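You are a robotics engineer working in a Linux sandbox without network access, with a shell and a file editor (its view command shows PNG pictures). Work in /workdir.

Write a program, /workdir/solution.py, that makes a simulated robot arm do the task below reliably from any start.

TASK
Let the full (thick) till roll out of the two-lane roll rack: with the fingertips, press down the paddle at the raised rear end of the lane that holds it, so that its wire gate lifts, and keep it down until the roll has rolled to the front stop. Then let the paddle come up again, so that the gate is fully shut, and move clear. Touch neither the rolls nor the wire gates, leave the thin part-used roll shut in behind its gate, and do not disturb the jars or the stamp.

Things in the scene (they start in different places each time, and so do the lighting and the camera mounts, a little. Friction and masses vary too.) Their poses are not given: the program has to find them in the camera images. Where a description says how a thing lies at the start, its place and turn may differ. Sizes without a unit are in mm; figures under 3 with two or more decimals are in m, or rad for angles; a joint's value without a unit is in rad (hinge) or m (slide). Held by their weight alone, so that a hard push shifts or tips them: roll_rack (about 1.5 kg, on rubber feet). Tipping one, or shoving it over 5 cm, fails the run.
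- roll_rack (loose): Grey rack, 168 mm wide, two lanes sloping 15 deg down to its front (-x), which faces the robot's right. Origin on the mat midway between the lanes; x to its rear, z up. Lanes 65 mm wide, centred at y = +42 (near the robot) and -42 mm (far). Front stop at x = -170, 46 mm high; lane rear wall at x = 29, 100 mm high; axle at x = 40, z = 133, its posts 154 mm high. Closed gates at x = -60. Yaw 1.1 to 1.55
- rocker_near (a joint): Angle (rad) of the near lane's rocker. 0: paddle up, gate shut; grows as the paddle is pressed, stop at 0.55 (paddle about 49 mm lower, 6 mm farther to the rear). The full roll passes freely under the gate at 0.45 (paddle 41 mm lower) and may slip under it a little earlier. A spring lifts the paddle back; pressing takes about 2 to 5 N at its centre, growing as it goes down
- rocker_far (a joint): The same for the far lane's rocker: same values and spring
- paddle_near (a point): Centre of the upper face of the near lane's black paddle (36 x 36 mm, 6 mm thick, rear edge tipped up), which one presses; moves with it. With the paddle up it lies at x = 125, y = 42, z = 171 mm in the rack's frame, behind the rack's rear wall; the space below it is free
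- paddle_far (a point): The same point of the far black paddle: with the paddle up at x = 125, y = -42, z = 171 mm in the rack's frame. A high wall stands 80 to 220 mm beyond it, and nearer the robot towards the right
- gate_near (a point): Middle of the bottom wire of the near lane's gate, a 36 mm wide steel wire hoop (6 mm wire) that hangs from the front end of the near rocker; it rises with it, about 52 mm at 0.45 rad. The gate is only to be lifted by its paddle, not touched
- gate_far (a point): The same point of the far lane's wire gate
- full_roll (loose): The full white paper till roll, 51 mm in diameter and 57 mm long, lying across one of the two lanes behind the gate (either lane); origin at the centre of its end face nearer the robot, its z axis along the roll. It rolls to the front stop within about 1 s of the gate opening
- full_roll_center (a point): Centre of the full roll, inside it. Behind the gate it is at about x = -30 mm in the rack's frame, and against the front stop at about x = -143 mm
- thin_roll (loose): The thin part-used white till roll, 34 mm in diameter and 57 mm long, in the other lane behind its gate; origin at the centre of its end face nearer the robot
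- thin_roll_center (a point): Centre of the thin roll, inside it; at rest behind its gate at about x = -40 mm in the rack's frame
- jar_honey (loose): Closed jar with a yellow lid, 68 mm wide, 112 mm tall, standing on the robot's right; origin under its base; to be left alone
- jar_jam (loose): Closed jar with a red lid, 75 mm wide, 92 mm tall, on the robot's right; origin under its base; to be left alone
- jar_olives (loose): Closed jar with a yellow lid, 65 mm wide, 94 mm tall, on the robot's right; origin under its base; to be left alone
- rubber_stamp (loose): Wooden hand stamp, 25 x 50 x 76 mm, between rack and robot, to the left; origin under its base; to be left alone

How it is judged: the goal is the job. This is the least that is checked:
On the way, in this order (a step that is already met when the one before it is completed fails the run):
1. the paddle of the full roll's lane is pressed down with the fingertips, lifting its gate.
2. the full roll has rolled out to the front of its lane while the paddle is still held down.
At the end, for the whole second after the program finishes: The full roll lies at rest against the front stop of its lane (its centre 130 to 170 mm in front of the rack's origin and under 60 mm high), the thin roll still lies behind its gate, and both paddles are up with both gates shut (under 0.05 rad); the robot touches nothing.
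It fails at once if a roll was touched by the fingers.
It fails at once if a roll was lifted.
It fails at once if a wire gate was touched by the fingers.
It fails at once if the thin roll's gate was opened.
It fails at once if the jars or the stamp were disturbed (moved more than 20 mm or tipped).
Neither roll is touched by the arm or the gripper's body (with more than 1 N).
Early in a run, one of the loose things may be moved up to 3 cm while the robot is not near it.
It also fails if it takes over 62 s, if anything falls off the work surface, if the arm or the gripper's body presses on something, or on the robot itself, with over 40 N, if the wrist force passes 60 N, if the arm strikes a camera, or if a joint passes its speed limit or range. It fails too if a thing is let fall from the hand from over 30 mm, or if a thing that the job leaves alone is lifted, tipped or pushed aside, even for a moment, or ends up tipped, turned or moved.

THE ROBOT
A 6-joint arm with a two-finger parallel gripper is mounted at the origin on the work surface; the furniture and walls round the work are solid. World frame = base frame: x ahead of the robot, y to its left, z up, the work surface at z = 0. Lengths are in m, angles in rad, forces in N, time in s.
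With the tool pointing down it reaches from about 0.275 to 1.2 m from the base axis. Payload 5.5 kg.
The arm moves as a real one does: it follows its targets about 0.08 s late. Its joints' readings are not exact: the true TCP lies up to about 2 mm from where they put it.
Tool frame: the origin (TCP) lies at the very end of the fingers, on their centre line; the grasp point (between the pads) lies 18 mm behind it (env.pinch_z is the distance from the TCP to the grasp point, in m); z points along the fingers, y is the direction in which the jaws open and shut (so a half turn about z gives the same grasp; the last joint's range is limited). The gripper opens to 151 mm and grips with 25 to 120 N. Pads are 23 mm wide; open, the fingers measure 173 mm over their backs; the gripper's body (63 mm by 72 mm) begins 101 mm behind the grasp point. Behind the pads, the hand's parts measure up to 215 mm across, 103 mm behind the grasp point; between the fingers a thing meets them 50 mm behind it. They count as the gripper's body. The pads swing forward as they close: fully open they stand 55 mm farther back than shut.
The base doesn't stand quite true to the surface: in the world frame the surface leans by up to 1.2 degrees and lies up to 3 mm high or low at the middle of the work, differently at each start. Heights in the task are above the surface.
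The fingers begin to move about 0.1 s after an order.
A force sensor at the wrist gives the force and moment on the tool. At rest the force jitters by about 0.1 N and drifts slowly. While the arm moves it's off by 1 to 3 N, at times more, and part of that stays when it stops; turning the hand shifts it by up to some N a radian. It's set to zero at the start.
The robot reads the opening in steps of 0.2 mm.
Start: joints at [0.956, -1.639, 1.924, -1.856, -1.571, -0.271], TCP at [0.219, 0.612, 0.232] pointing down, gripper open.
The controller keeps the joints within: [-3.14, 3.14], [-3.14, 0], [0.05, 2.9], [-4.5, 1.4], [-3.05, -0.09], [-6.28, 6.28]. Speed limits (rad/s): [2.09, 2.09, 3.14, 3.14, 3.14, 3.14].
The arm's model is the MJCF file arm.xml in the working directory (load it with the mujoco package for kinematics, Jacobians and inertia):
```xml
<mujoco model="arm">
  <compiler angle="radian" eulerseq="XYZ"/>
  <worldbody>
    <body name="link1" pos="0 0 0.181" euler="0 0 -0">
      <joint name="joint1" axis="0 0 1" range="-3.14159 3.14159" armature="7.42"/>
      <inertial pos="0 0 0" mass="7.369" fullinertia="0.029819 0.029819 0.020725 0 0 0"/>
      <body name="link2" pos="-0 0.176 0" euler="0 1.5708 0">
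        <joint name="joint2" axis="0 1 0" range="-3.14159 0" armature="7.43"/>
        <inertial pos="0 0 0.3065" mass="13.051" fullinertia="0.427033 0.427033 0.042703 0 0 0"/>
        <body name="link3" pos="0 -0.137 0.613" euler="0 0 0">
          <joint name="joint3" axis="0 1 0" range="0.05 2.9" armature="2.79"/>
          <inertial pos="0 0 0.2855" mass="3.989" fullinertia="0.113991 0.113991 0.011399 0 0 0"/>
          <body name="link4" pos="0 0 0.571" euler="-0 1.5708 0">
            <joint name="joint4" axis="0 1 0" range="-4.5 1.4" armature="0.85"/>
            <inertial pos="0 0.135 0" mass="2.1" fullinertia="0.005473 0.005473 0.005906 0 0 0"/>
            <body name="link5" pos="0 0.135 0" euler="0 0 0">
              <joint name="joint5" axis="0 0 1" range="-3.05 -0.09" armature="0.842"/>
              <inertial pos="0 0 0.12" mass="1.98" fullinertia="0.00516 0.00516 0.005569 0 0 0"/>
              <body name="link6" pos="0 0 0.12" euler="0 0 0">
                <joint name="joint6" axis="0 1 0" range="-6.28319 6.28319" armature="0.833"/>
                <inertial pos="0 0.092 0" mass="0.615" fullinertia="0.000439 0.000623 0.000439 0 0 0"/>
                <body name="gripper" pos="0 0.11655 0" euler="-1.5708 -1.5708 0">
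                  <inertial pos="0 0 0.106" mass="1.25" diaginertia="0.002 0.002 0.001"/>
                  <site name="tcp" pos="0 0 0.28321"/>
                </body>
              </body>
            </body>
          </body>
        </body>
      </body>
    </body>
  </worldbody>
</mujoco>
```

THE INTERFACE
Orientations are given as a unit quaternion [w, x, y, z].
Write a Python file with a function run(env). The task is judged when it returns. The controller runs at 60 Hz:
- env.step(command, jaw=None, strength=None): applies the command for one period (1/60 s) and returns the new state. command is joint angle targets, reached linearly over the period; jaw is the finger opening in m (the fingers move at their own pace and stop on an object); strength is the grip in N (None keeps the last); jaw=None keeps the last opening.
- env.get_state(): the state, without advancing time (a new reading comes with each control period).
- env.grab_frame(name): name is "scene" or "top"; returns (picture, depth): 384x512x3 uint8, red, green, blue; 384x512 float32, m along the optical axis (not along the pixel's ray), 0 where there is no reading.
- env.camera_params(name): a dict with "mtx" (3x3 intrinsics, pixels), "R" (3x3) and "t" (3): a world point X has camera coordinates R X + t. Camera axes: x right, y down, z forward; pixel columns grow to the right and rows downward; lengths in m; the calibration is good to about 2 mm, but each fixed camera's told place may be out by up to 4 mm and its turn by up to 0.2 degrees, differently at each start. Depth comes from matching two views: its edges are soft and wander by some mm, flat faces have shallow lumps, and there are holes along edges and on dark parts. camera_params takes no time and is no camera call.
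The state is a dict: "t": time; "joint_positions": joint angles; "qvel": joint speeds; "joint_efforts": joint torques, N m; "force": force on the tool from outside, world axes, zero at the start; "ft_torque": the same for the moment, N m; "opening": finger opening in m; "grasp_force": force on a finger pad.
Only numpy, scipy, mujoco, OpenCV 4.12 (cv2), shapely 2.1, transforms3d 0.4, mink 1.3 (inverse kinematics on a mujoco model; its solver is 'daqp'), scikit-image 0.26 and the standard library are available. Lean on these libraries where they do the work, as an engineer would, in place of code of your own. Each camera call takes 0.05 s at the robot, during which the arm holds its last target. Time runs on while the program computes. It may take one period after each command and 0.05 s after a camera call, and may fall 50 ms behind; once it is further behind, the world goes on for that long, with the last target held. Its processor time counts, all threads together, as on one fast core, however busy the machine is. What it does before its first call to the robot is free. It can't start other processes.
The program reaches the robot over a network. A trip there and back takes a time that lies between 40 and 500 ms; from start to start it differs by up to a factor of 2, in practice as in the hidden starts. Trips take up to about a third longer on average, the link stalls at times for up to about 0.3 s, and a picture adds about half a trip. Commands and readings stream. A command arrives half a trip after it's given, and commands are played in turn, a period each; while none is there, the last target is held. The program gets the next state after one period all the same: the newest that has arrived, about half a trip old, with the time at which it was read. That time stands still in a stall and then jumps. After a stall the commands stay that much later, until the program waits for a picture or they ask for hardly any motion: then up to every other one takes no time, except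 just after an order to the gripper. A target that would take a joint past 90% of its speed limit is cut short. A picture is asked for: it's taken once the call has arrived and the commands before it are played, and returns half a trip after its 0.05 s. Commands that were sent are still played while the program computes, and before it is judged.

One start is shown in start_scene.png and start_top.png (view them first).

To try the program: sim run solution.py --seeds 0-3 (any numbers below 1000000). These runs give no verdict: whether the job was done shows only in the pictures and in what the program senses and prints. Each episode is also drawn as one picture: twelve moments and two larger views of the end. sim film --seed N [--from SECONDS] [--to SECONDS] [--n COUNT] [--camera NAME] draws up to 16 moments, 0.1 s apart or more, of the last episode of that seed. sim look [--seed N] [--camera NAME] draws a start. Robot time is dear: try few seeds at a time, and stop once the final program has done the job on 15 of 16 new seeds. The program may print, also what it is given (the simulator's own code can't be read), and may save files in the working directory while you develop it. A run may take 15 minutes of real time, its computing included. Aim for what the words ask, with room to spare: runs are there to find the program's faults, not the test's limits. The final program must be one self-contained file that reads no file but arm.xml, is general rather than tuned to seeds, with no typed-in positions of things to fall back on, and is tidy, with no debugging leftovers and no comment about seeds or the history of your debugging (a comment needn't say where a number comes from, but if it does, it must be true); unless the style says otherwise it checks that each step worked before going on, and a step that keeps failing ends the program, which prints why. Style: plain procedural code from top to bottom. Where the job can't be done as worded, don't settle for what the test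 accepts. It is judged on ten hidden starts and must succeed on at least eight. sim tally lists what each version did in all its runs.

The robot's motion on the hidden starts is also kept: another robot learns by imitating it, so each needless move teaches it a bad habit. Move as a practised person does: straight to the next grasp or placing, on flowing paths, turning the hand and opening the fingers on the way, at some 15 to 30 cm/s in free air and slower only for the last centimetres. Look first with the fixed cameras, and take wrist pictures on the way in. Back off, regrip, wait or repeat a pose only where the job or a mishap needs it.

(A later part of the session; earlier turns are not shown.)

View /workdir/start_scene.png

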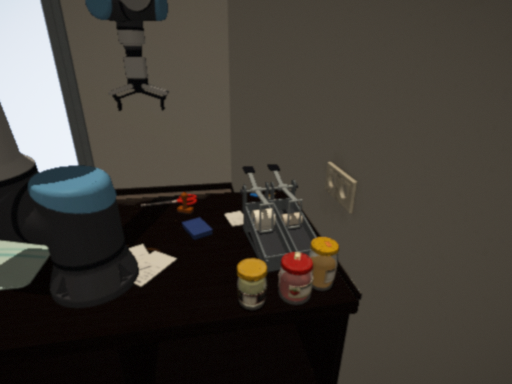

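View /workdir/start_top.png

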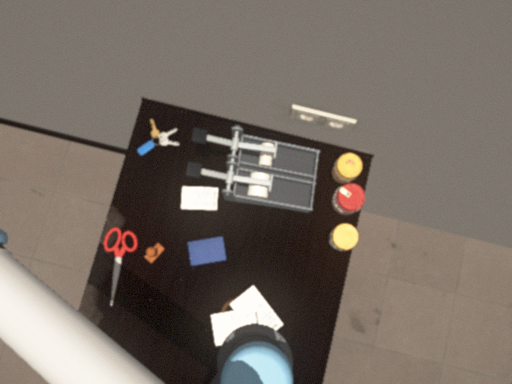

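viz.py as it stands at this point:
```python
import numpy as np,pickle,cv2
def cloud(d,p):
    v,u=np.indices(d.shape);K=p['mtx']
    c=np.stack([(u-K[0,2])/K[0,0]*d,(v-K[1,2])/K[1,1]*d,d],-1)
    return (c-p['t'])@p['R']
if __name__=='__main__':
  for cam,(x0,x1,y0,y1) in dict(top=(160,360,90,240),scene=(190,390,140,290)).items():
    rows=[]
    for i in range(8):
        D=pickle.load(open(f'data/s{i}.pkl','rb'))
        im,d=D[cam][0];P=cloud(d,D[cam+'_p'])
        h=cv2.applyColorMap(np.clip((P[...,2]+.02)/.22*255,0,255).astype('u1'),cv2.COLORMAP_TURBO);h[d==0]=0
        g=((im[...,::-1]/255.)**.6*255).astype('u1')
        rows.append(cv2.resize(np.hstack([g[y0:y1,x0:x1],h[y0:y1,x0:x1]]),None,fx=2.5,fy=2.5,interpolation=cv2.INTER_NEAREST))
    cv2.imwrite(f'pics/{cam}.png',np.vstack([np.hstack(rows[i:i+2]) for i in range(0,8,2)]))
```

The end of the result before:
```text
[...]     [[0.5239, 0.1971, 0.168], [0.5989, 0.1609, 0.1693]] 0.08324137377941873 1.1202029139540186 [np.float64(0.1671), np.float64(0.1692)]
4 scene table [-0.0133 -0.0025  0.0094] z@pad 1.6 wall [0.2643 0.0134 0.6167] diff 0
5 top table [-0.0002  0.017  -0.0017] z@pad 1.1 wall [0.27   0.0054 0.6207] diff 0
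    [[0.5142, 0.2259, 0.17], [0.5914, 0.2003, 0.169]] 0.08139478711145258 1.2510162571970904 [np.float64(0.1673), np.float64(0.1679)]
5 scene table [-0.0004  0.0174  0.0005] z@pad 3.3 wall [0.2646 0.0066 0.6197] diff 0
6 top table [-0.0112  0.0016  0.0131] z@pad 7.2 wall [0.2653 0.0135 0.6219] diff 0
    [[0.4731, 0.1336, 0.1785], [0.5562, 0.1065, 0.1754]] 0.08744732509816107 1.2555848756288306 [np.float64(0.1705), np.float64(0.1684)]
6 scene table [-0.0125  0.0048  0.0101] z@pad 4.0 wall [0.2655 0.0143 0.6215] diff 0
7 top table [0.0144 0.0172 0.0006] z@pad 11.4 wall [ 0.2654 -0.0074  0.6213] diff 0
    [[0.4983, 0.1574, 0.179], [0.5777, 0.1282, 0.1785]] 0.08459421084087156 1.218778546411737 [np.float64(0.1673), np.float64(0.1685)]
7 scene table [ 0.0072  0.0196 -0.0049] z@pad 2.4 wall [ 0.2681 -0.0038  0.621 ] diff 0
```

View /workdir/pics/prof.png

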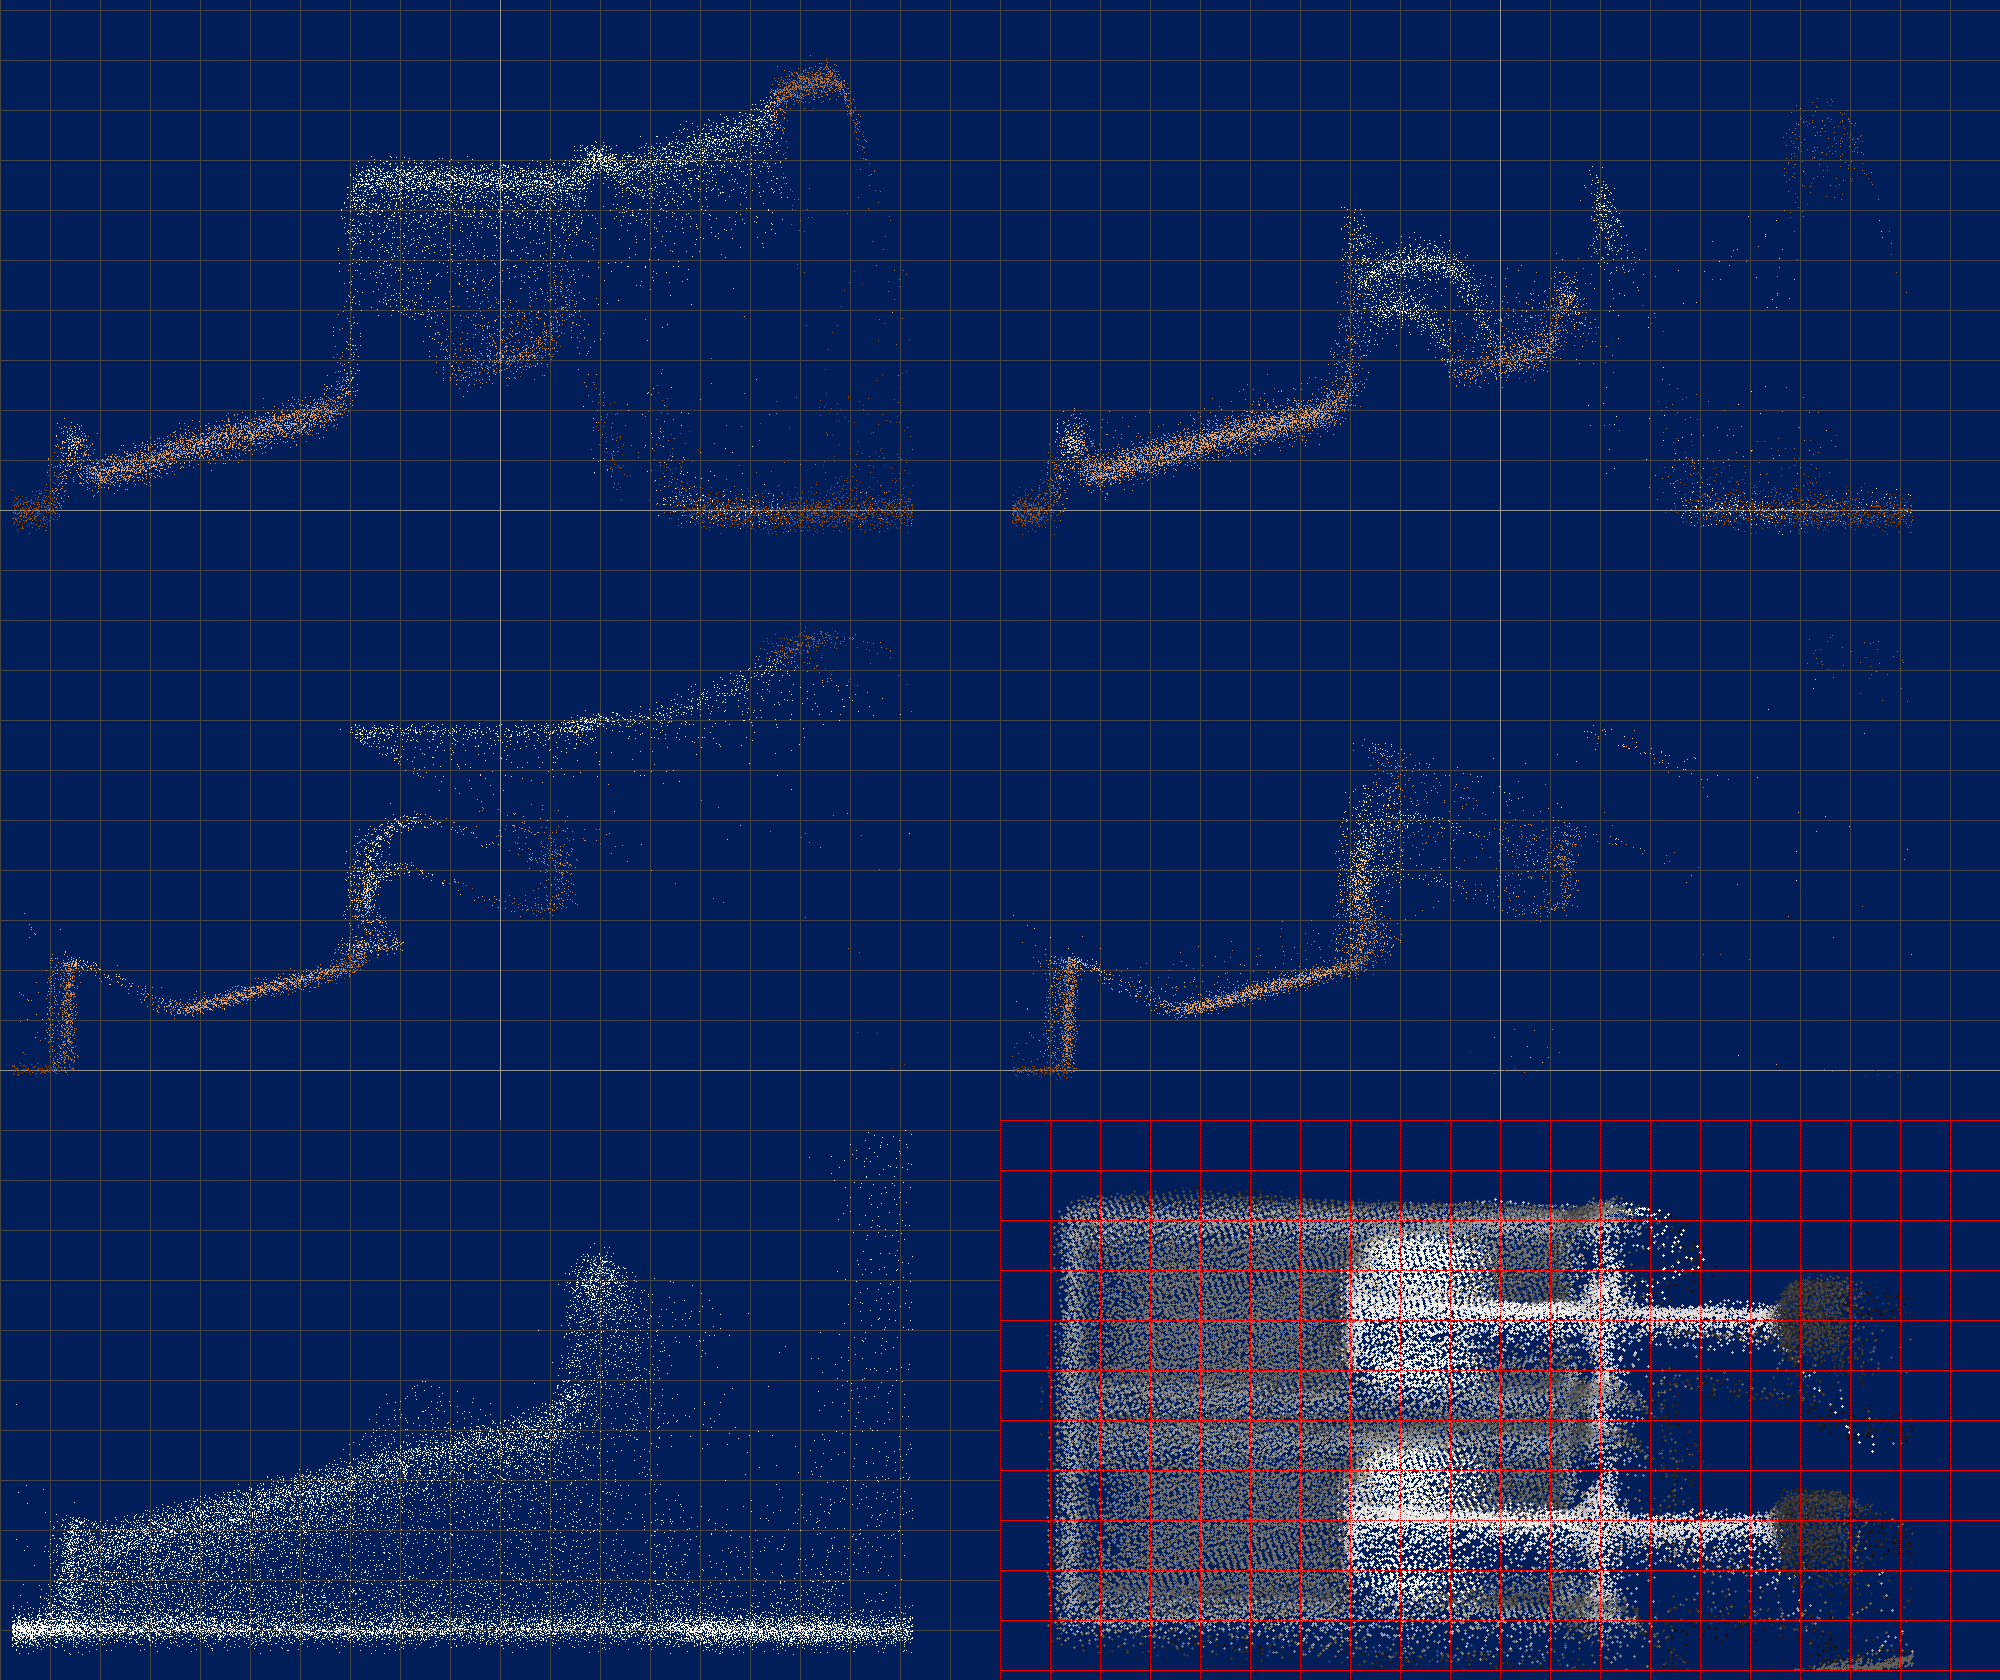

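```bash
cd /workdir; cat > solution.py <<'E'
"""Let the full till roll out of the two-lane rack by pressing its lane's paddle.

Look from above, glide over the paddle while shutting the fingers, look again from the
side, press one stroke measured from the felt touch, see the roll arrive, and lift off.
Lengths are in m. A frame is a 4x4 matrix that takes its own coordinates to the world's.
"""
import mink
import mujoco
import numpy as np
from scipy.interpolate import BPoly
from scipy.optimize import least_squares
from scipy.spatial.transform import Rotation, Slerp

DT = 1 / 60

# The rack, in its own frame. Pairs are (x, z); a lane is known by its y.
LANE_Y = 0.042
YAW_RANGE = (1.1, 1.55)
SLOPE = np.radians(15)
FLOOR_Z = 0.058                 # lane floor at x = 0
AXLE = (0.040, 0.133)
PADDLE = (0.125, 0.171)
FULL_RADIUS, THIN_RADIUS = 0.0255, 0.017
FULL_GATE_X, FULL_FRONT_X, THIN_GATE_X = -0.031, -0.143, -0.040
# A lane's parts as slabs: two ends, half thickness, and span out from the lane's middle.
LANE_PARTS = [
    ((-0.170, 0.012), (0.029, 0.066), 0.000, (0.000, 0.033)),    # floor
    ((-0.160, 0.028), (0.020, 0.076), 0.014, (0.033, 0.037)),    # side walls
    ((-0.172, 0.005), (-0.172, 0.044), 0.001, (0.000, 0.040)),   # front stop
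    ((0.029, 0.066), (0.029, 0.098), 0.002, (0.000, 0.037)),     # rear wall
    ((0.040, 0.070), (0.040, 0.146), 0.008, (0.036, 0.042)),     # posts
    ((0.040, 0.132), (0.040, 0.134), 0.004, (0.000, 0.042)),     # axle
    ((-0.060, 0.134), (0.050, 0.134), 0.003, (0.000, 0.007)),    # gate arm
    ((0.050, 0.136), (0.108, 0.159), 0.003, (0.000, 0.007)),     # paddle arm
    ((0.110, 0.165), (0.140, 0.173), 0.002, (0.000, 0.017)),     # paddle
]

# The press.
STROKE = 0.0455                 # drop from first touch to a rocker angle of 0.5 rad
PRESS_LEAN = 0.16               # rearward travel of the paddle per unit of drop
TOUCH_RISE = 0.003              # flat fingertips meet the tipped paddle above its centre
HOVER = 0.028
CLEAR = 0.080
TOUCH_WINDOW = 0.014            # how far from the seen height a touch is believed
TOUCH_FORCE = 0.9
MAX_FORCE = 11.0
WRIST_HEIGHT = 0.28             # from the fingertips up to the wide part of the wrist
WRIST_ROOM = 0.10               # wanted between the wrist's axis and the wall
TRAVEL_SPEED, LIFT_SPEED, PRESS_SPEED = 0.28, 0.12, 0.04
TRAVEL_ACCEL, PRESS_ACCEL = 0.6, 0.3
MIN_ROLL_POINTS = 20


# ---------------------------------------------------------------- seeing

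def look(env, camera):
    """World points of one depth picture."""
    _, depth = env.grab_frame(camera)
    params = env.camera_params(camera)
    rows, cols = np.nonzero((depth > 0) & (depth < 1.6))
    rays = np.c_[cols, rows, np.ones(len(rows))] @ np.linalg.inv(params["mtx"]).T
    return (rays * depth[rows, cols, None] - params["t"]) @ params["R"]


def in_frame(frame, points):
    return (points - frame[:3, 3]) @ frame[:3, :3]


def fit_plane(points, axis):
    """Plane normal . p = offset through most of the points, its normal along +axis."""
    points = points[::len(points) // 4000 + 1]
    basis = np.c_[np.delete(points, axis, 1), np.ones(len(points))]
    keep = np.ones(len(points), bool)
    for tolerance in (0.03, 0.01, 0.005, 0.003, 0.003, 0.003):
        coef = np.linalg.lstsq(basis[keep], points[keep, axis], rcond=None)[0]
        keep = np.abs(basis @ coef - points[:, axis]) < tolerance
    normal = np.insert(-coef[:2], axis, 1.0)
    return normal / np.linalg.norm(normal), coef[2] / np.linalg.norm(normal)


def find_wall(points):
    """The wall ahead of the robot, as a plane whose normal points into it."""
    x, y, z = points.T
    return fit_plane(points[(z > 0.25) & (x > 0.35) & (np.abs(y) < 0.4)], axis=0)


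def find_surface(points):
    """A frame lying in the work surface, under the robot's base."""
    low = points[np.abs(points[:, 2]) < 0.025]
    normal, offset = fit_plane(low[np.hypot(low[:, 0], low[:, 1]) < 0.7], axis=2)
    frame = np.eye(4)
    frame[:3, :3] = Rotation.from_rotvec(np.cross([0, 0, 1], normal)).as_matrix()
    frame[:3, 3] = normal * offset
    return frame


def planar_frame(x, y, yaw):
    c, s = np.cos(yaw), np.sin(yaw)
    return np.array([[c, -s, 0, x], [s, c, 0, y], [0, 0, 1, 0], [0, 0, 0, 1]])


def rack_distance(local):
    """Distance from points in the rack's frame to the nearest part of the rack."""
    x, y, z = local.T
    side = np.abs(np.abs(y) - LANE_Y)
    nearest = np.inf
    for (ax, az), (bx, bz), half, (inner, outer) in LANE_PARTS:
        dx, dz = bx - ax, bz - az
        along = np.clip(((x - ax) * dx + (z - az) * dz) / (dx * dx + dz * dz), 0, 1)
        off = np.sqrt((x - ax - along * dx) ** 2 + (z - az - along * dz) ** 2) - half
        beside = side - np.clip(side, inner, outer)
        nearest = np.minimum(nearest, np.maximum(off, 0) ** 2 + beside ** 2)
    return np.sqrt(nearest)


def find_rack(points, wall, before=None):
    """Fit the rack's shape to a picture. Returns its frame, or None if it fits badly."""
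    surface = find_surface(points)
    points = in_frame(surface, points[points @ wall[0] < wall[1] - 0.018])
    points = points[(points[:, 2] > 0.015) & (points[:, 2] < 0.182)
                    & (np.hypot(points[:, 0], points[:, 1]) > 0.25)]
    if before is None:
        rockers = points[points[:, 2] > 0.125]      # nothing else on the desk is as tall
        if len(rockers) < 100:
            return None
        yaw = np.mean(YAW_RANGE)
        centre = np.median(rockers[:, :2], 0) - AXLE[0] * np.array([np.cos(yaw), np.sin(yaw)])
    else:
        yaw = np.arctan2(before[1, 0], before[0, 0])
        centre = in_frame(surface, before[:3, 3])[:2]

    def around(pose, margin):
        local = in_frame(planar_frame(*pose), points)
        return points[np.all(np.abs(local[:, :2] - [-0.015, 0]) < np.add([0.16, 0.084], margin), 1)]

    # A coarse search over place and turn, then a robust fit from the best of them.
    guess = np.r_[centre, yaw]
    sample = around(guess, 0.03)
    if len(sample) < 500:
        return None
    sample = sample[np.random.default_rng(0).choice(len(sample), 250, replace=False)]
    poses = guess + np.mgrid[-0.036:0.036:7j, -0.036:0.036:7j, -0.24:0.24:7j].reshape(3, -1).T
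    misfit = rack_distance(np.vstack([in_frame(planar_frame(*p), sample) for p in poses]))
    pose = poses[np.minimum(misfit, 0.015).reshape(len(poses), -1).mean(1).argmin()]
    for scale in (0.006, 0.002):
        sample = around(pose, 0.01)
        fit = least_squares(lambda p: rack_distance(in_frame(planar_frame(*p), sample)), pose,
                            loss="cauchy", f_scale=scale, x_scale=[1, 1, 8], ftol=1e-4, max_nfev=25)
        pose = fit.x
    if np.mean(fit.fun < 0.004) < 0.5:
        return None
    return surface @ planar_frame(*pose)


def roll_points(local, lane, x, radius):
    """How many points lie on the upper half of a roll of this radius at x in the lane."""
    centre = [x, lane, FLOOR_Z + x * np.tan(SLOPE) + radius / np.cos(SLOPE)]
    dx, dy, dz = (local - centre).T
    return np.count_nonzero((np.abs(dy) < 0.026) & (dz > 0.4 * radius)
                            & (np.abs(np.hypot(dx, dz) - radius) < 0.005))


def find_full_lane(local):
    """The lane whose roll stands higher, seen from above beside the gate arms, or None."""
    x, y, z = local.T
    tops = []
    for lane in (LANE_Y, -LANE_Y):
        on_roll = ((np.abs(x - FULL_GATE_X - 0.004) < 0.012) & (z > 0.04) & (z < 0.115)
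                   & (np.abs(y - lane) > 0.012) & (np.abs(y - lane) < 0.027))
        if np.count_nonzero(on_roll) < MIN_ROLL_POINTS:
            return None
        tops.append(np.median(z[on_roll]))
    if abs(tops[0] - tops[1]) < 0.008:
        return None
    return LANE_Y if tops[0] > tops[1] else -LANE_Y


def rocker_angle(local, lane):
    """How far the lane's gate arm is raised (rad); NaN if it is not seen."""
    dx, dy, dz = (local - [AXLE[0], lane, AXLE[1] + 0.003]).T
    angle, reach = np.arctan2(dz, -dx), np.hypot(dx, dz)
    on_arm = (np.abs(dy) < 0.008) & (reach > 0.05) & (reach < 0.105) & (angle > -0.1) & (angle < 0.7)
    return np.percentile(angle[on_arm], 70) if np.count_nonzero(on_arm) >= 5 else np.nan


# ---------------------------------------------------------------- moving

def tcp_pose(arm):
    return arm.get_transform_frame_to_world("tcp", "site")


def command(env, arm, position, rotation):
    """Send one period's tool pose, fingers shut. The arm model keeps the commanded joints."""
    task = mink.FrameTask("tcp", "site", position_cost=1.0, orientation_cost=0.5)
    task.set_target(mink.SE3.from_rotation_and_translation(mink.SO3.from_matrix(rotation), position))
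    for _ in range(2):
        arm.integrate_inplace(mink.solve_ik(arm, [task], DT, "daqp", damping=1e-6), DT)
    return env.step(arm.q)


def hold(env, arm, seconds):
    for _ in range(round(seconds / DT)):
        env.step(arm.q)


def glide(env, arm, guides, rotation, speed):
    """Follow a Bezier curve to the last guide point, easing in and out and turning on the way."""
    start = tcp_pose(arm)
    curve = BPoly(np.array([start.translation(), *guides])[:, None], [0, 1])
    ends = Rotation.from_matrix([start.rotation().as_matrix(), rotation])
    knots = np.linspace(0, 1, 400)
    arc = np.r_[0, np.cumsum(np.linalg.norm(np.diff(curve(knots), axis=0), axis=1))]
    length = max(arc[-1], WRIST_HEIGHT * (ends[0].inv() * ends[1]).magnitude(), 1e-3)
    speed = min(speed, np.sqrt(length * TRAVEL_ACCEL))
    pace = np.convolve(np.ones(round(length / speed / DT)), np.hanning(round(speed / TRAVEL_ACCEL / DT) + 10))
    progress = np.clip(np.cumsum(pace) / pace.sum(), 0, 1)
    positions = curve(np.interp(progress * arc[-1], arc, knots))
    for position, turn in zip(positions, Slerp([0, 1], ends)(progress).as_matrix()):
        command(env, arm, position, turn)


def plan_press(rack, lane, wall):
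    """Where the fingertips meet the paddle, their travel per unit of drop, and the hand's turn."""
    touch = (rack @ [PADDLE[0], lane, PADDLE[1] + TOUCH_RISE, 1])[:3]
    down = rack[:3, :3] @ [PRESS_LEAN, 0, -1]
    # The jaws run along the lane, so the hand's narrow side faces the wall and the other paddle.
    upright = rack[:3, :3] @ np.array([[0, -1, 0], [-1, 0, 0], [0, 0, -1]])
    tilt = max(0.0, WRIST_ROOM - (wall[1] - wall[0] @ touch)) / WRIST_HEIGHT
    away = Rotation.from_rotvec(tilt * np.cross(wall[0], rack[:3, 2])).as_matrix()
    return touch, down, away @ upright


def find_touch(drops, forces):
    """The drop at which the upward force stepped up most sharply, or None if it has not."""
    drops, forces = np.array(drops), np.array(forces)
    span = 4
    if len(forces) < 4 * span:
        return None
    means = np.convolve(forces, np.ones(span) / span, "valid")
    steps = means[span + 1:] - means[:-span - 1]
    drops = drops[span:-span]
    steps[np.abs(drops) > TOUCH_WINDOW] = 0
    return drops[steps.argmax()] if steps.max() > TOUCH_FORCE else None


def press(env, arm, touch, down, rotation):
    """Press in one stroke that ends STROKE below the felt touch. Returns whether it was felt.

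    Readings arrive late, so each force is paired with the joints that were read with it.
    Until the touch is felt, the stroke aims a little short of what the cameras say.
    """
    start = tcp_pose(arm)
    first = drop = (start.translation() - touch)[2] / down[2]
    aside = start.translation() - (touch + first * down)
    turn = Slerp([0, 1], Rotation.from_matrix([start.rotation().as_matrix(), rotation]))
    sensed = mink.Configuration(arm.model)
    state = env.get_state()
    unloaded, read_at = state["force"][2], state["t"]
    drops, forces = [], []
    felt, goal, speed = None, STROKE - 0.003, 0.0
    while drop < goal:
        speed = min(PRESS_SPEED, speed + PRESS_ACCEL * DT, np.sqrt(2 * PRESS_ACCEL * (goal - drop)))
        drop = min(goal, drop + speed * DT)
        lined_up = np.sin(np.pi / 2 * min(1.0, (drop - first) / (0.7 * HOVER))) ** 2
        state = command(env, arm, touch + drop * down + (1 - lined_up) * aside, turn(lined_up).as_matrix())
        if state["t"] == read_at:
            continue
        read_at = state["t"]
        sensed.update(state["joint_positions"])
        drops.append((tcp_pose(sensed).translation() - touch)[2] / down[2])
        forces.append(state["force"][2] - unloaded)
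        if forces[-1] > MAX_FORCE:
            break
        felt = find_touch(drops, forces)
        if felt is not None:
            goal = felt + STROKE
    return felt


# ---------------------------------------------------------------- the job

def run(env):
    arm = mink.Configuration(mujoco.MjModel.from_xml_path("arm.xml"))
    arm.update(env.get_state()["joint_positions"])

    # Find the wall, the rack and the full roll's lane from above.
    for _ in range(4):
        points = look(env, "top")
        wall = find_wall(points)
        rack = find_rack(points, wall)
        lane = None if rack is None else find_full_lane(in_frame(rack, points))
        if lane is not None:
            break
    else:
        print("Stopped: could not make out the rack and its full roll.")
        return
    racks = {"top": rack}

    # Arc over to just above the paddle, shutting the fingers on the way.
    touch, down, rotation = plan_press(rack, lane, wall)
    above = touch - (HOVER + 0.06) * down
    midway = (tcp_pose(arm).translation() + above) / 2
    midway[2] = above[2]
    env.step(arm.q, jaw=0.0, strength=40)
    glide(env, arm, [midway, above, touch - HOVER * down], rotation, TRAVEL_SPEED)

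    # Look again, from the side now that the arm is overhead: the rack may have been moved.
    for _ in range(4):
        racks["scene"] = find_rack(look(env, "scene"), wall, before=rack)
        if racks["scene"] is not None and env.get_state()["opening"] < 0.005:
            break
    else:
        print("Stopped: lost sight of the rack, or the fingers did not shut.")
        return
    second = plan_press(racks["scene"], lane, wall)
    print(lane, touch, (second[0]-touch)@rack[:3,:3])
    if np.linalg.norm((second[0] - touch)[:2]) < 0.012:
        touch = (touch + second[0]) / 2
    else:
        touch, down, rotation = second
        glide(env, arm, [touch - HOVER * down], rotation, LIFT_SPEED)

    felt = press(env, arm, touch, down, rotation)
    print('felt', felt)
    hold(env, arm, 0.5)
    for cam in ['scene','top']:
        local = in_frame(racks[cam], look(env, cam))
        print(cam, rocker_angle(local, lane), roll_points(local, lane, FULL_FRONT_X, FULL_RADIUS), roll_points(local, lane, FULL_GATE_X, FULL_RADIUS))
    glide(env, arm, [touch - CLEAR * down], rotation, LIFT_SPEED)
    for cam in ['scene','top']:
        local = in_frame(racks[cam], look(env, cam))
        print(cam, rocker_angle(local, lane), rocker_angle(local, -lane), roll_points(local, lane, FULL_FRONT_X, FULL_RADIUS), roll_points(local, -lane, THIN_GATE_X, THIN_RADIUS))
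E
cat > off.py <<'E'
import pickle,time,numpy as np
from solution import *
np.set_printoptions(precision=1,suppress=True)
class E:
    def __init__(s,D,k):s.D=D;s.k=k
    def grab_frame(s,n):return s.D[n][s.k]
    def camera_params(s,n):return s.D[n+'_p']
rng=np.random.default_rng(1)
for i in range(8):
  D=pickle.load(open(f'data/s{i}.pkl','rb'))
  for k in range(2):
    e=E(D,k);b=None
    for cam in ['top','scene']:
        t=time.process_time();P=look(e,cam)
        if cam=='top':w=find_wall(P)
        r=find_rack(P,w,b);t=time.process_time()-t
        if r is None: print(i,cam,'NONE');continue
        a=rng.uniform(0,7);b=r@planar_frame(.032*np.cos(a),.032*np.sin(a),rng.uniform(-.15,.15))
        L=in_frame(r,P)
        if cam=='top':ln=find_full_lane(L)
        S=L[(abs(L[:,0]+.015)<.17)&(abs(L[:,1])<.094)&(L[:,2]>.015)&(L[:,2]<.182)]
        print(i,cam[:3],ln,(r@[.125,ln,.171,1])[:3]*1e3,'yaw %.3f inl %.2f t %.2f'%(np.arctan2(r[1,0],r[0,0]),np.mean(rack_distance(S)<.004),t),
          [roll_points(L,l,x,R) for l in (ln,-ln) for x,R in [(FULL_GATE_X,FULL_RADIUS),(THIN_GATE_X,THIN_RADIUS),(FULL_FRONT_X,FULL_RADIUS)]].__repr__().replace('np.int64',''),'%.3f %.3f'%(rocker_angle(L,ln),rocker_angle(L,-ln)))
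E
OMP_NUM_THREADS=1 OPENBLAS_NUM_THREADS=1 python off.py
```

```text
0 top -0.042 [586.1 125.8 179.4] yaw 1.102 inl 0.62 t 0.05 [(170), (7), (0), (37), (105), (0)] -0.024 -0.010
0 sce -0.042 [583.6 124.7 178.2] yaw 1.105 inl 0.65 t 0.04 [(115), (57), (0), (15), (96), (0)] 0.006 -0.005
0 top -0.042 [584.8 127.  179.7] yaw 1.111 inl 0.62 t 0.04 [(159), (8), (0), (28), (119), (0)] -0.003 -0.010
0 sce -0.042 [583.  124.9 178.2] yaw 1.108 inl 0.66 t 0.04 [(111), (53), (0), (21), (94), (0)] 0.000 0.011
1 top 0.042 [442.1 205.4 168.5] yaw 1.524 inl 0.63 t 0.04 [(190), (5), (0), (31), (100), (0)] -0.025 -0.032
1 sce 0.042 [445.7 201.5 168.9] yaw 1.524 inl 0.68 t 0.03 [(137), (52), (0), (7), (82), (0)] 0.008 0.012
1 top 0.042 [443.5 204.1 168.5] yaw 1.519 inl 0.62 t 0.04 [(174), (9), (0), (22), (98), (0)] -0.024 -0.033
1 sce 0.042 [444.6 201.7 168.7] yaw 1.530 inl 0.67 t 0.03 [(135), (49), (0), (9), (86), (0)] 0.018 0.005
2 top 0.042 [466.2 191.9 172. ] yaw 1.151 inl 0.62 t 0.04 [(157), (18), (0), (26), (89), (0)] -0.018 -0.017
2 sce 0.042 [464.2 193.5 172.9] yaw 1.127 inl 0.67 t 0.03 [(119), (52), (0), (12), (84), (1)] -0.003 0.005
2 top 0.042 [466.3 192.  172. ] yaw 1.152 inl 0.62 t 0.04 [(173), (13), (0), (22), (90), (0)] -0.012 -0.012
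2 sce 0.042 [462.9 194.6 172.9] yaw 1.135 inl 0.67 t 0.04 [(111), (49), (0), (23), (87), (0)] 0.005 -0.008
3 top 0.042 [439.6 193.5 171.5] yaw 1.371 inl 0.62 t 0.04 [(191), (8), (0), (29), (101), (0)] -0.003 -0.021
3 sce 0.042 [439.3 196.9 169.3] yaw 1.360 inl 0.67 t 0.03 [(128), (48), (0), (17), (88), (0)] -0.018 -0.009
3 top 0.042 [441.3 194.  171.7] yaw 1.364 inl 0.63 t 0.04 [(199), (8), (0), (25), (103), (0)] -0.016 -0.020
3 sce 0.042 [439.8 196.6 169.3] yaw 1.359 inl 0.67 t 0.03 [(121), (47), (0), (16), (86), (0)] -0.013 -0.018
4 top -0.042 [596.5 160.3 171.3] yaw 1.139 inl 0.62 t 0.05 [(170), (10), (0), (26), (103), (0)] -0.005 -0.044
4 sce -0.042 [597.6 161.  172.1] yaw 1.138 inl 0.68 t 0.03 [(108), (46), (0), (19), (74), (0)] -0.003 0.013
4 top -0.042 [596.9 160.6 171.1] yaw 1.138 inl 0.62 t 0.04 [(149), (5), (0), (31), (94), (0)] -0.009 -0.026
4 sce -0.042 [598.1 160.9 172.1] yaw 1.136 inl 0.68 t 0.04 [(119), (47), (0), (19), (91), (0)] -0.001 0.014
5 top 0.042 [512.3 229.7 173.3] yaw 1.229 inl 0.60 t 0.04 [(156), (9), (0), (18), (94), (0)] -0.025 -0.036
5 sce 0.042 [512.  226.5 175.2] yaw 1.226 inl 0.66 t 0.03 [(109), (49), (0), (14), (82), (0)] -0.027 -0.012
5 top 0.042 [512.5 229.3 173.3] yaw 1.226 inl 0.60 t 0.04 [(158), (5), (0), (25), (94), (0)] -0.019 -0.041
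5 sce 0.042 [511.9 226.5 175.1] yaw 1.227 inl 0.67 t 0.03 [(113), (46), (0), (14), (84), (0)] -0.012 -0.015
6 top 0.042 [470.5 132.5 179.4] yaw 1.277 inl 0.62 t 0.04 [(165), (3), (0), (17), (102), (0)] -0.031 -0.051
6 sce 0.042 [470.6 133.9 175.8] yaw 1.274 inl 0.67 t 0.04 [(140), (62), (0), (25), (101), (0)] -0.011 -0.016
6 top 0.042 [471.4 131.2 178.7] yaw 1.274 inl 0.61 t 0.05 [(181), (2), (0), (30), (88), (0)] -0.003 -0.036
6 sce 0.042 [471.6 133.8 175.8] yaw 1.270 inl 0.67 t 0.03 [(154), (57), (0), (20), (105), (0)] -0.006 0.015
7 top -0.042 [577.7 127.7 182.2] yaw 1.207 inl 0.62 t 0.04 [(200), (8), (0), (27), (94), (0)] -0.021 -0.027
7 sce -0.042 [577.1 128.  172.9] yaw 1.201 inl 0.65 t 0.04 [(117), (60), (0), (20), (96), (0)] -0.011 -0.013
7 top -0.042 [578.  127.8 182. ] yaw 1.203 inl 0.63 t 0.04 [(197), (4), (0), (27), (85), (0)] -0.032 -0.027
7 sce -0.042 [579.1 126.7 172.7] yaw 1.192 inl 0.65 t 0.04 [(127), (53), (0), (20), (97), (0)] 0.004 -0.019
```

```bash
cd /workdir; cat > tail.txt <<'E'

_run=run
def run(env):
    import pickle
    log={'s':[],'f':[],'c':[],'p':{n:env.camera_params(n) for n in ['top','scene']}}
    class W:
        def step(s,c,**k):
            r=env.step(c,**k);log['s'].append(r);log['c'].append(np.array(c));return r
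        def get_state(s):return env.get_state()
        def camera_params(s,n):return env.camera_params(n)
        def grab_frame(s,n):
            r=env.grab_frame(n);log['f'].append((n,len(log['s']),env.get_state()['t'],r));return r
    _run(W())
    k='%08d'%(abs(log['p']['top']['t'][0])*1e8%1e8)
    pickle.dump(log,open(f'data/r{k}.pkl','wb'));print('log',k)
E
cat solution.py tail.txt > dev.py; sim run dev.py --seeds 6-7; ls pics
```

```text
seed 6: ran (11.33 s, 0.05 s of it while the program computed)
  peaks (forces smoothed over 0.04 s; joint_speed as a share of its limit): {'wrist_N': 5.69, 'joint_speed': 0.29}
  printed:
    0.042 [0.47052722 0.13253339 0.18240033] [ 0.00054784 -0.00065455 -0.00338993]
    felt 0.006232160230825699
    scene 0.48461671473466356 242 6
    top nan 221 0
    scene -0.02084371751271831 -0.007412954636237912 243 105
    top nan -0.035616410852651034 244 24
    log 01192692
seed 7: ran (11.05 s, 0.06 s of it while the program computed)
  peaks (forces smoothed over 0.04 s; joint_speed as a share of its limit): {'wrist_N': 6.63, 'joint_speed': 0.26}
  printed:
    -0.042 [0.57768454 0.12765046 0.18515765] [ 0.00010073  0.00105462 -0.00946376]
    felt 0.002953252330782448
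    scene 0.4720432389777075 194 3
    top nan 327 0
    scene 0.02207071113769759 -0.024720890447246575 194 100
    top nan nan 241 0
    log 01143855
seed 6 drawn, picture: /workdir/pics/film_10_6.png
seed 7 drawn, picture: /workdir/pics/film_10_7.png
2 run
film_10_6.png
film_10_7.png
grip.png
map.png
prof.png
scene.png
top.png
```

View /workdir/pics/film_10_7.png

```bash
cd /workdir; cat > plot.py <<'E'
import sys,pickle,numpy as np,mujoco,cv2
m=mujoco.MjModel.from_xml_path('arm.xml');d=mujoco.MjData(m)
def fk(q):d.qpos[:]=q;mujoco.mj_kinematics(m,d);return d.site_xpos[0].copy()
rows=[];fr=[]
for k in sys.argv[1:]:
    L=pickle.load(open(f'data/r{k}.pkl','rb'));S=L['s']
    img=np.full((400,1800,3),255,'u1')
    for f in range(-4,10):img[280-f*30]=220 if f else 100
    x=np.arange(len(S))*1800/len(S)
    def pl(y,c):cv2.polylines(img,[np.c_[x,y].astype('i4')],False,c,1,cv2.LINE_AA)
    F=np.array([s['force'] for s in S]);P=np.array([fk(s['joint_positions']) for s in S]);C=np.array([fk(c) for c in L['c']])
    for j,c in enumerate([(0,0,255),(0,160,0),(255,0,0)]):pl(280-F[:,j]*30,c)
    pl(400-(P[:,2]-.1)*2000,(0,0,0));pl(400-(C[:,2]-.1)*2000,(150,150,150));pl(400-np.array([s['opening'] for s in S])*1000,(200,0,200))
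    pl(400-np.r_[0,np.linalg.norm(np.diff(C,axis=0),axis=1)]*60*300,(0,160,220))
    rows.append(img)
    ims=[cv2.resize(f[3][0][60:300,170:370,::-1],None,fx=1.7,fy=1.7,interpolation=cv2.INTER_CUBIC) for f in L['f']][:6]
    fr.append(np.hstack(ims+[ims[0]*0]*(6-len(ims))))
cv2.imwrite('pics/plot.png',np.vstack(rows));cv2.imwrite('pics/fr.png',np.vstack(fr))
E
python plot.py 01192692 01143855
```

View /workdir/pics/plot.png

View /workdir/pics/fr.png

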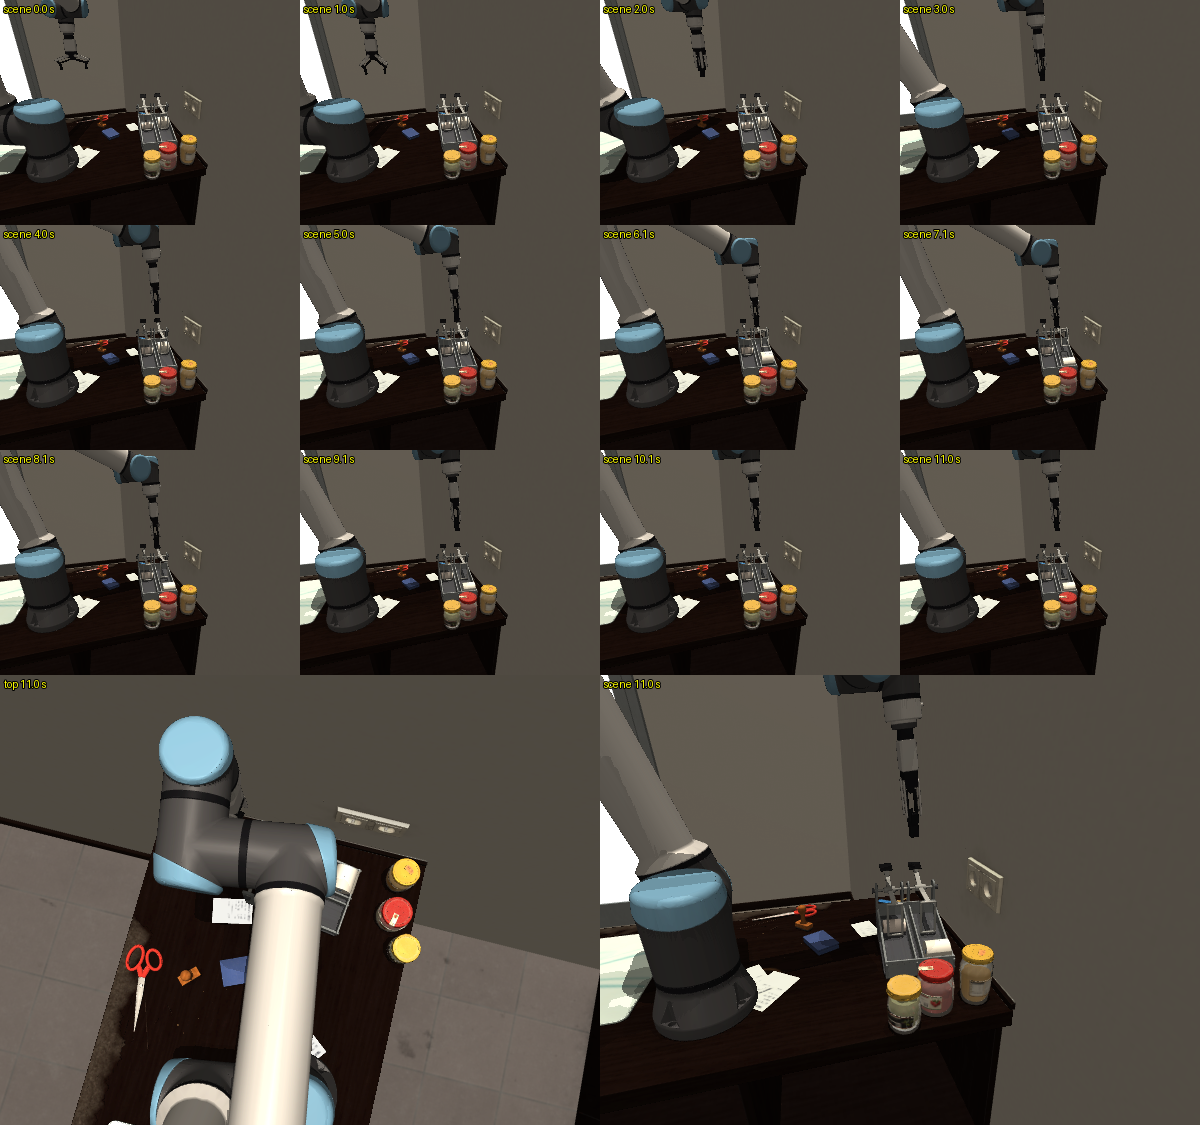

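```text
Traceback (most recent call last):
  File "/workdir/plot.py", line 8, in <module>
    for f in range(-4,10):img[280-f*30]=220 if f else 100
                          ~~~^^^^^^^^^^
IndexError: index 400 is out of bounds for axis 0 with size 400
```

```text
The path /workdir/pics/plot.png does not exist. Please provide a valid path.
```

```text
The path /workdir/pics/fr.png does not exist. Please provide a valid path.
```

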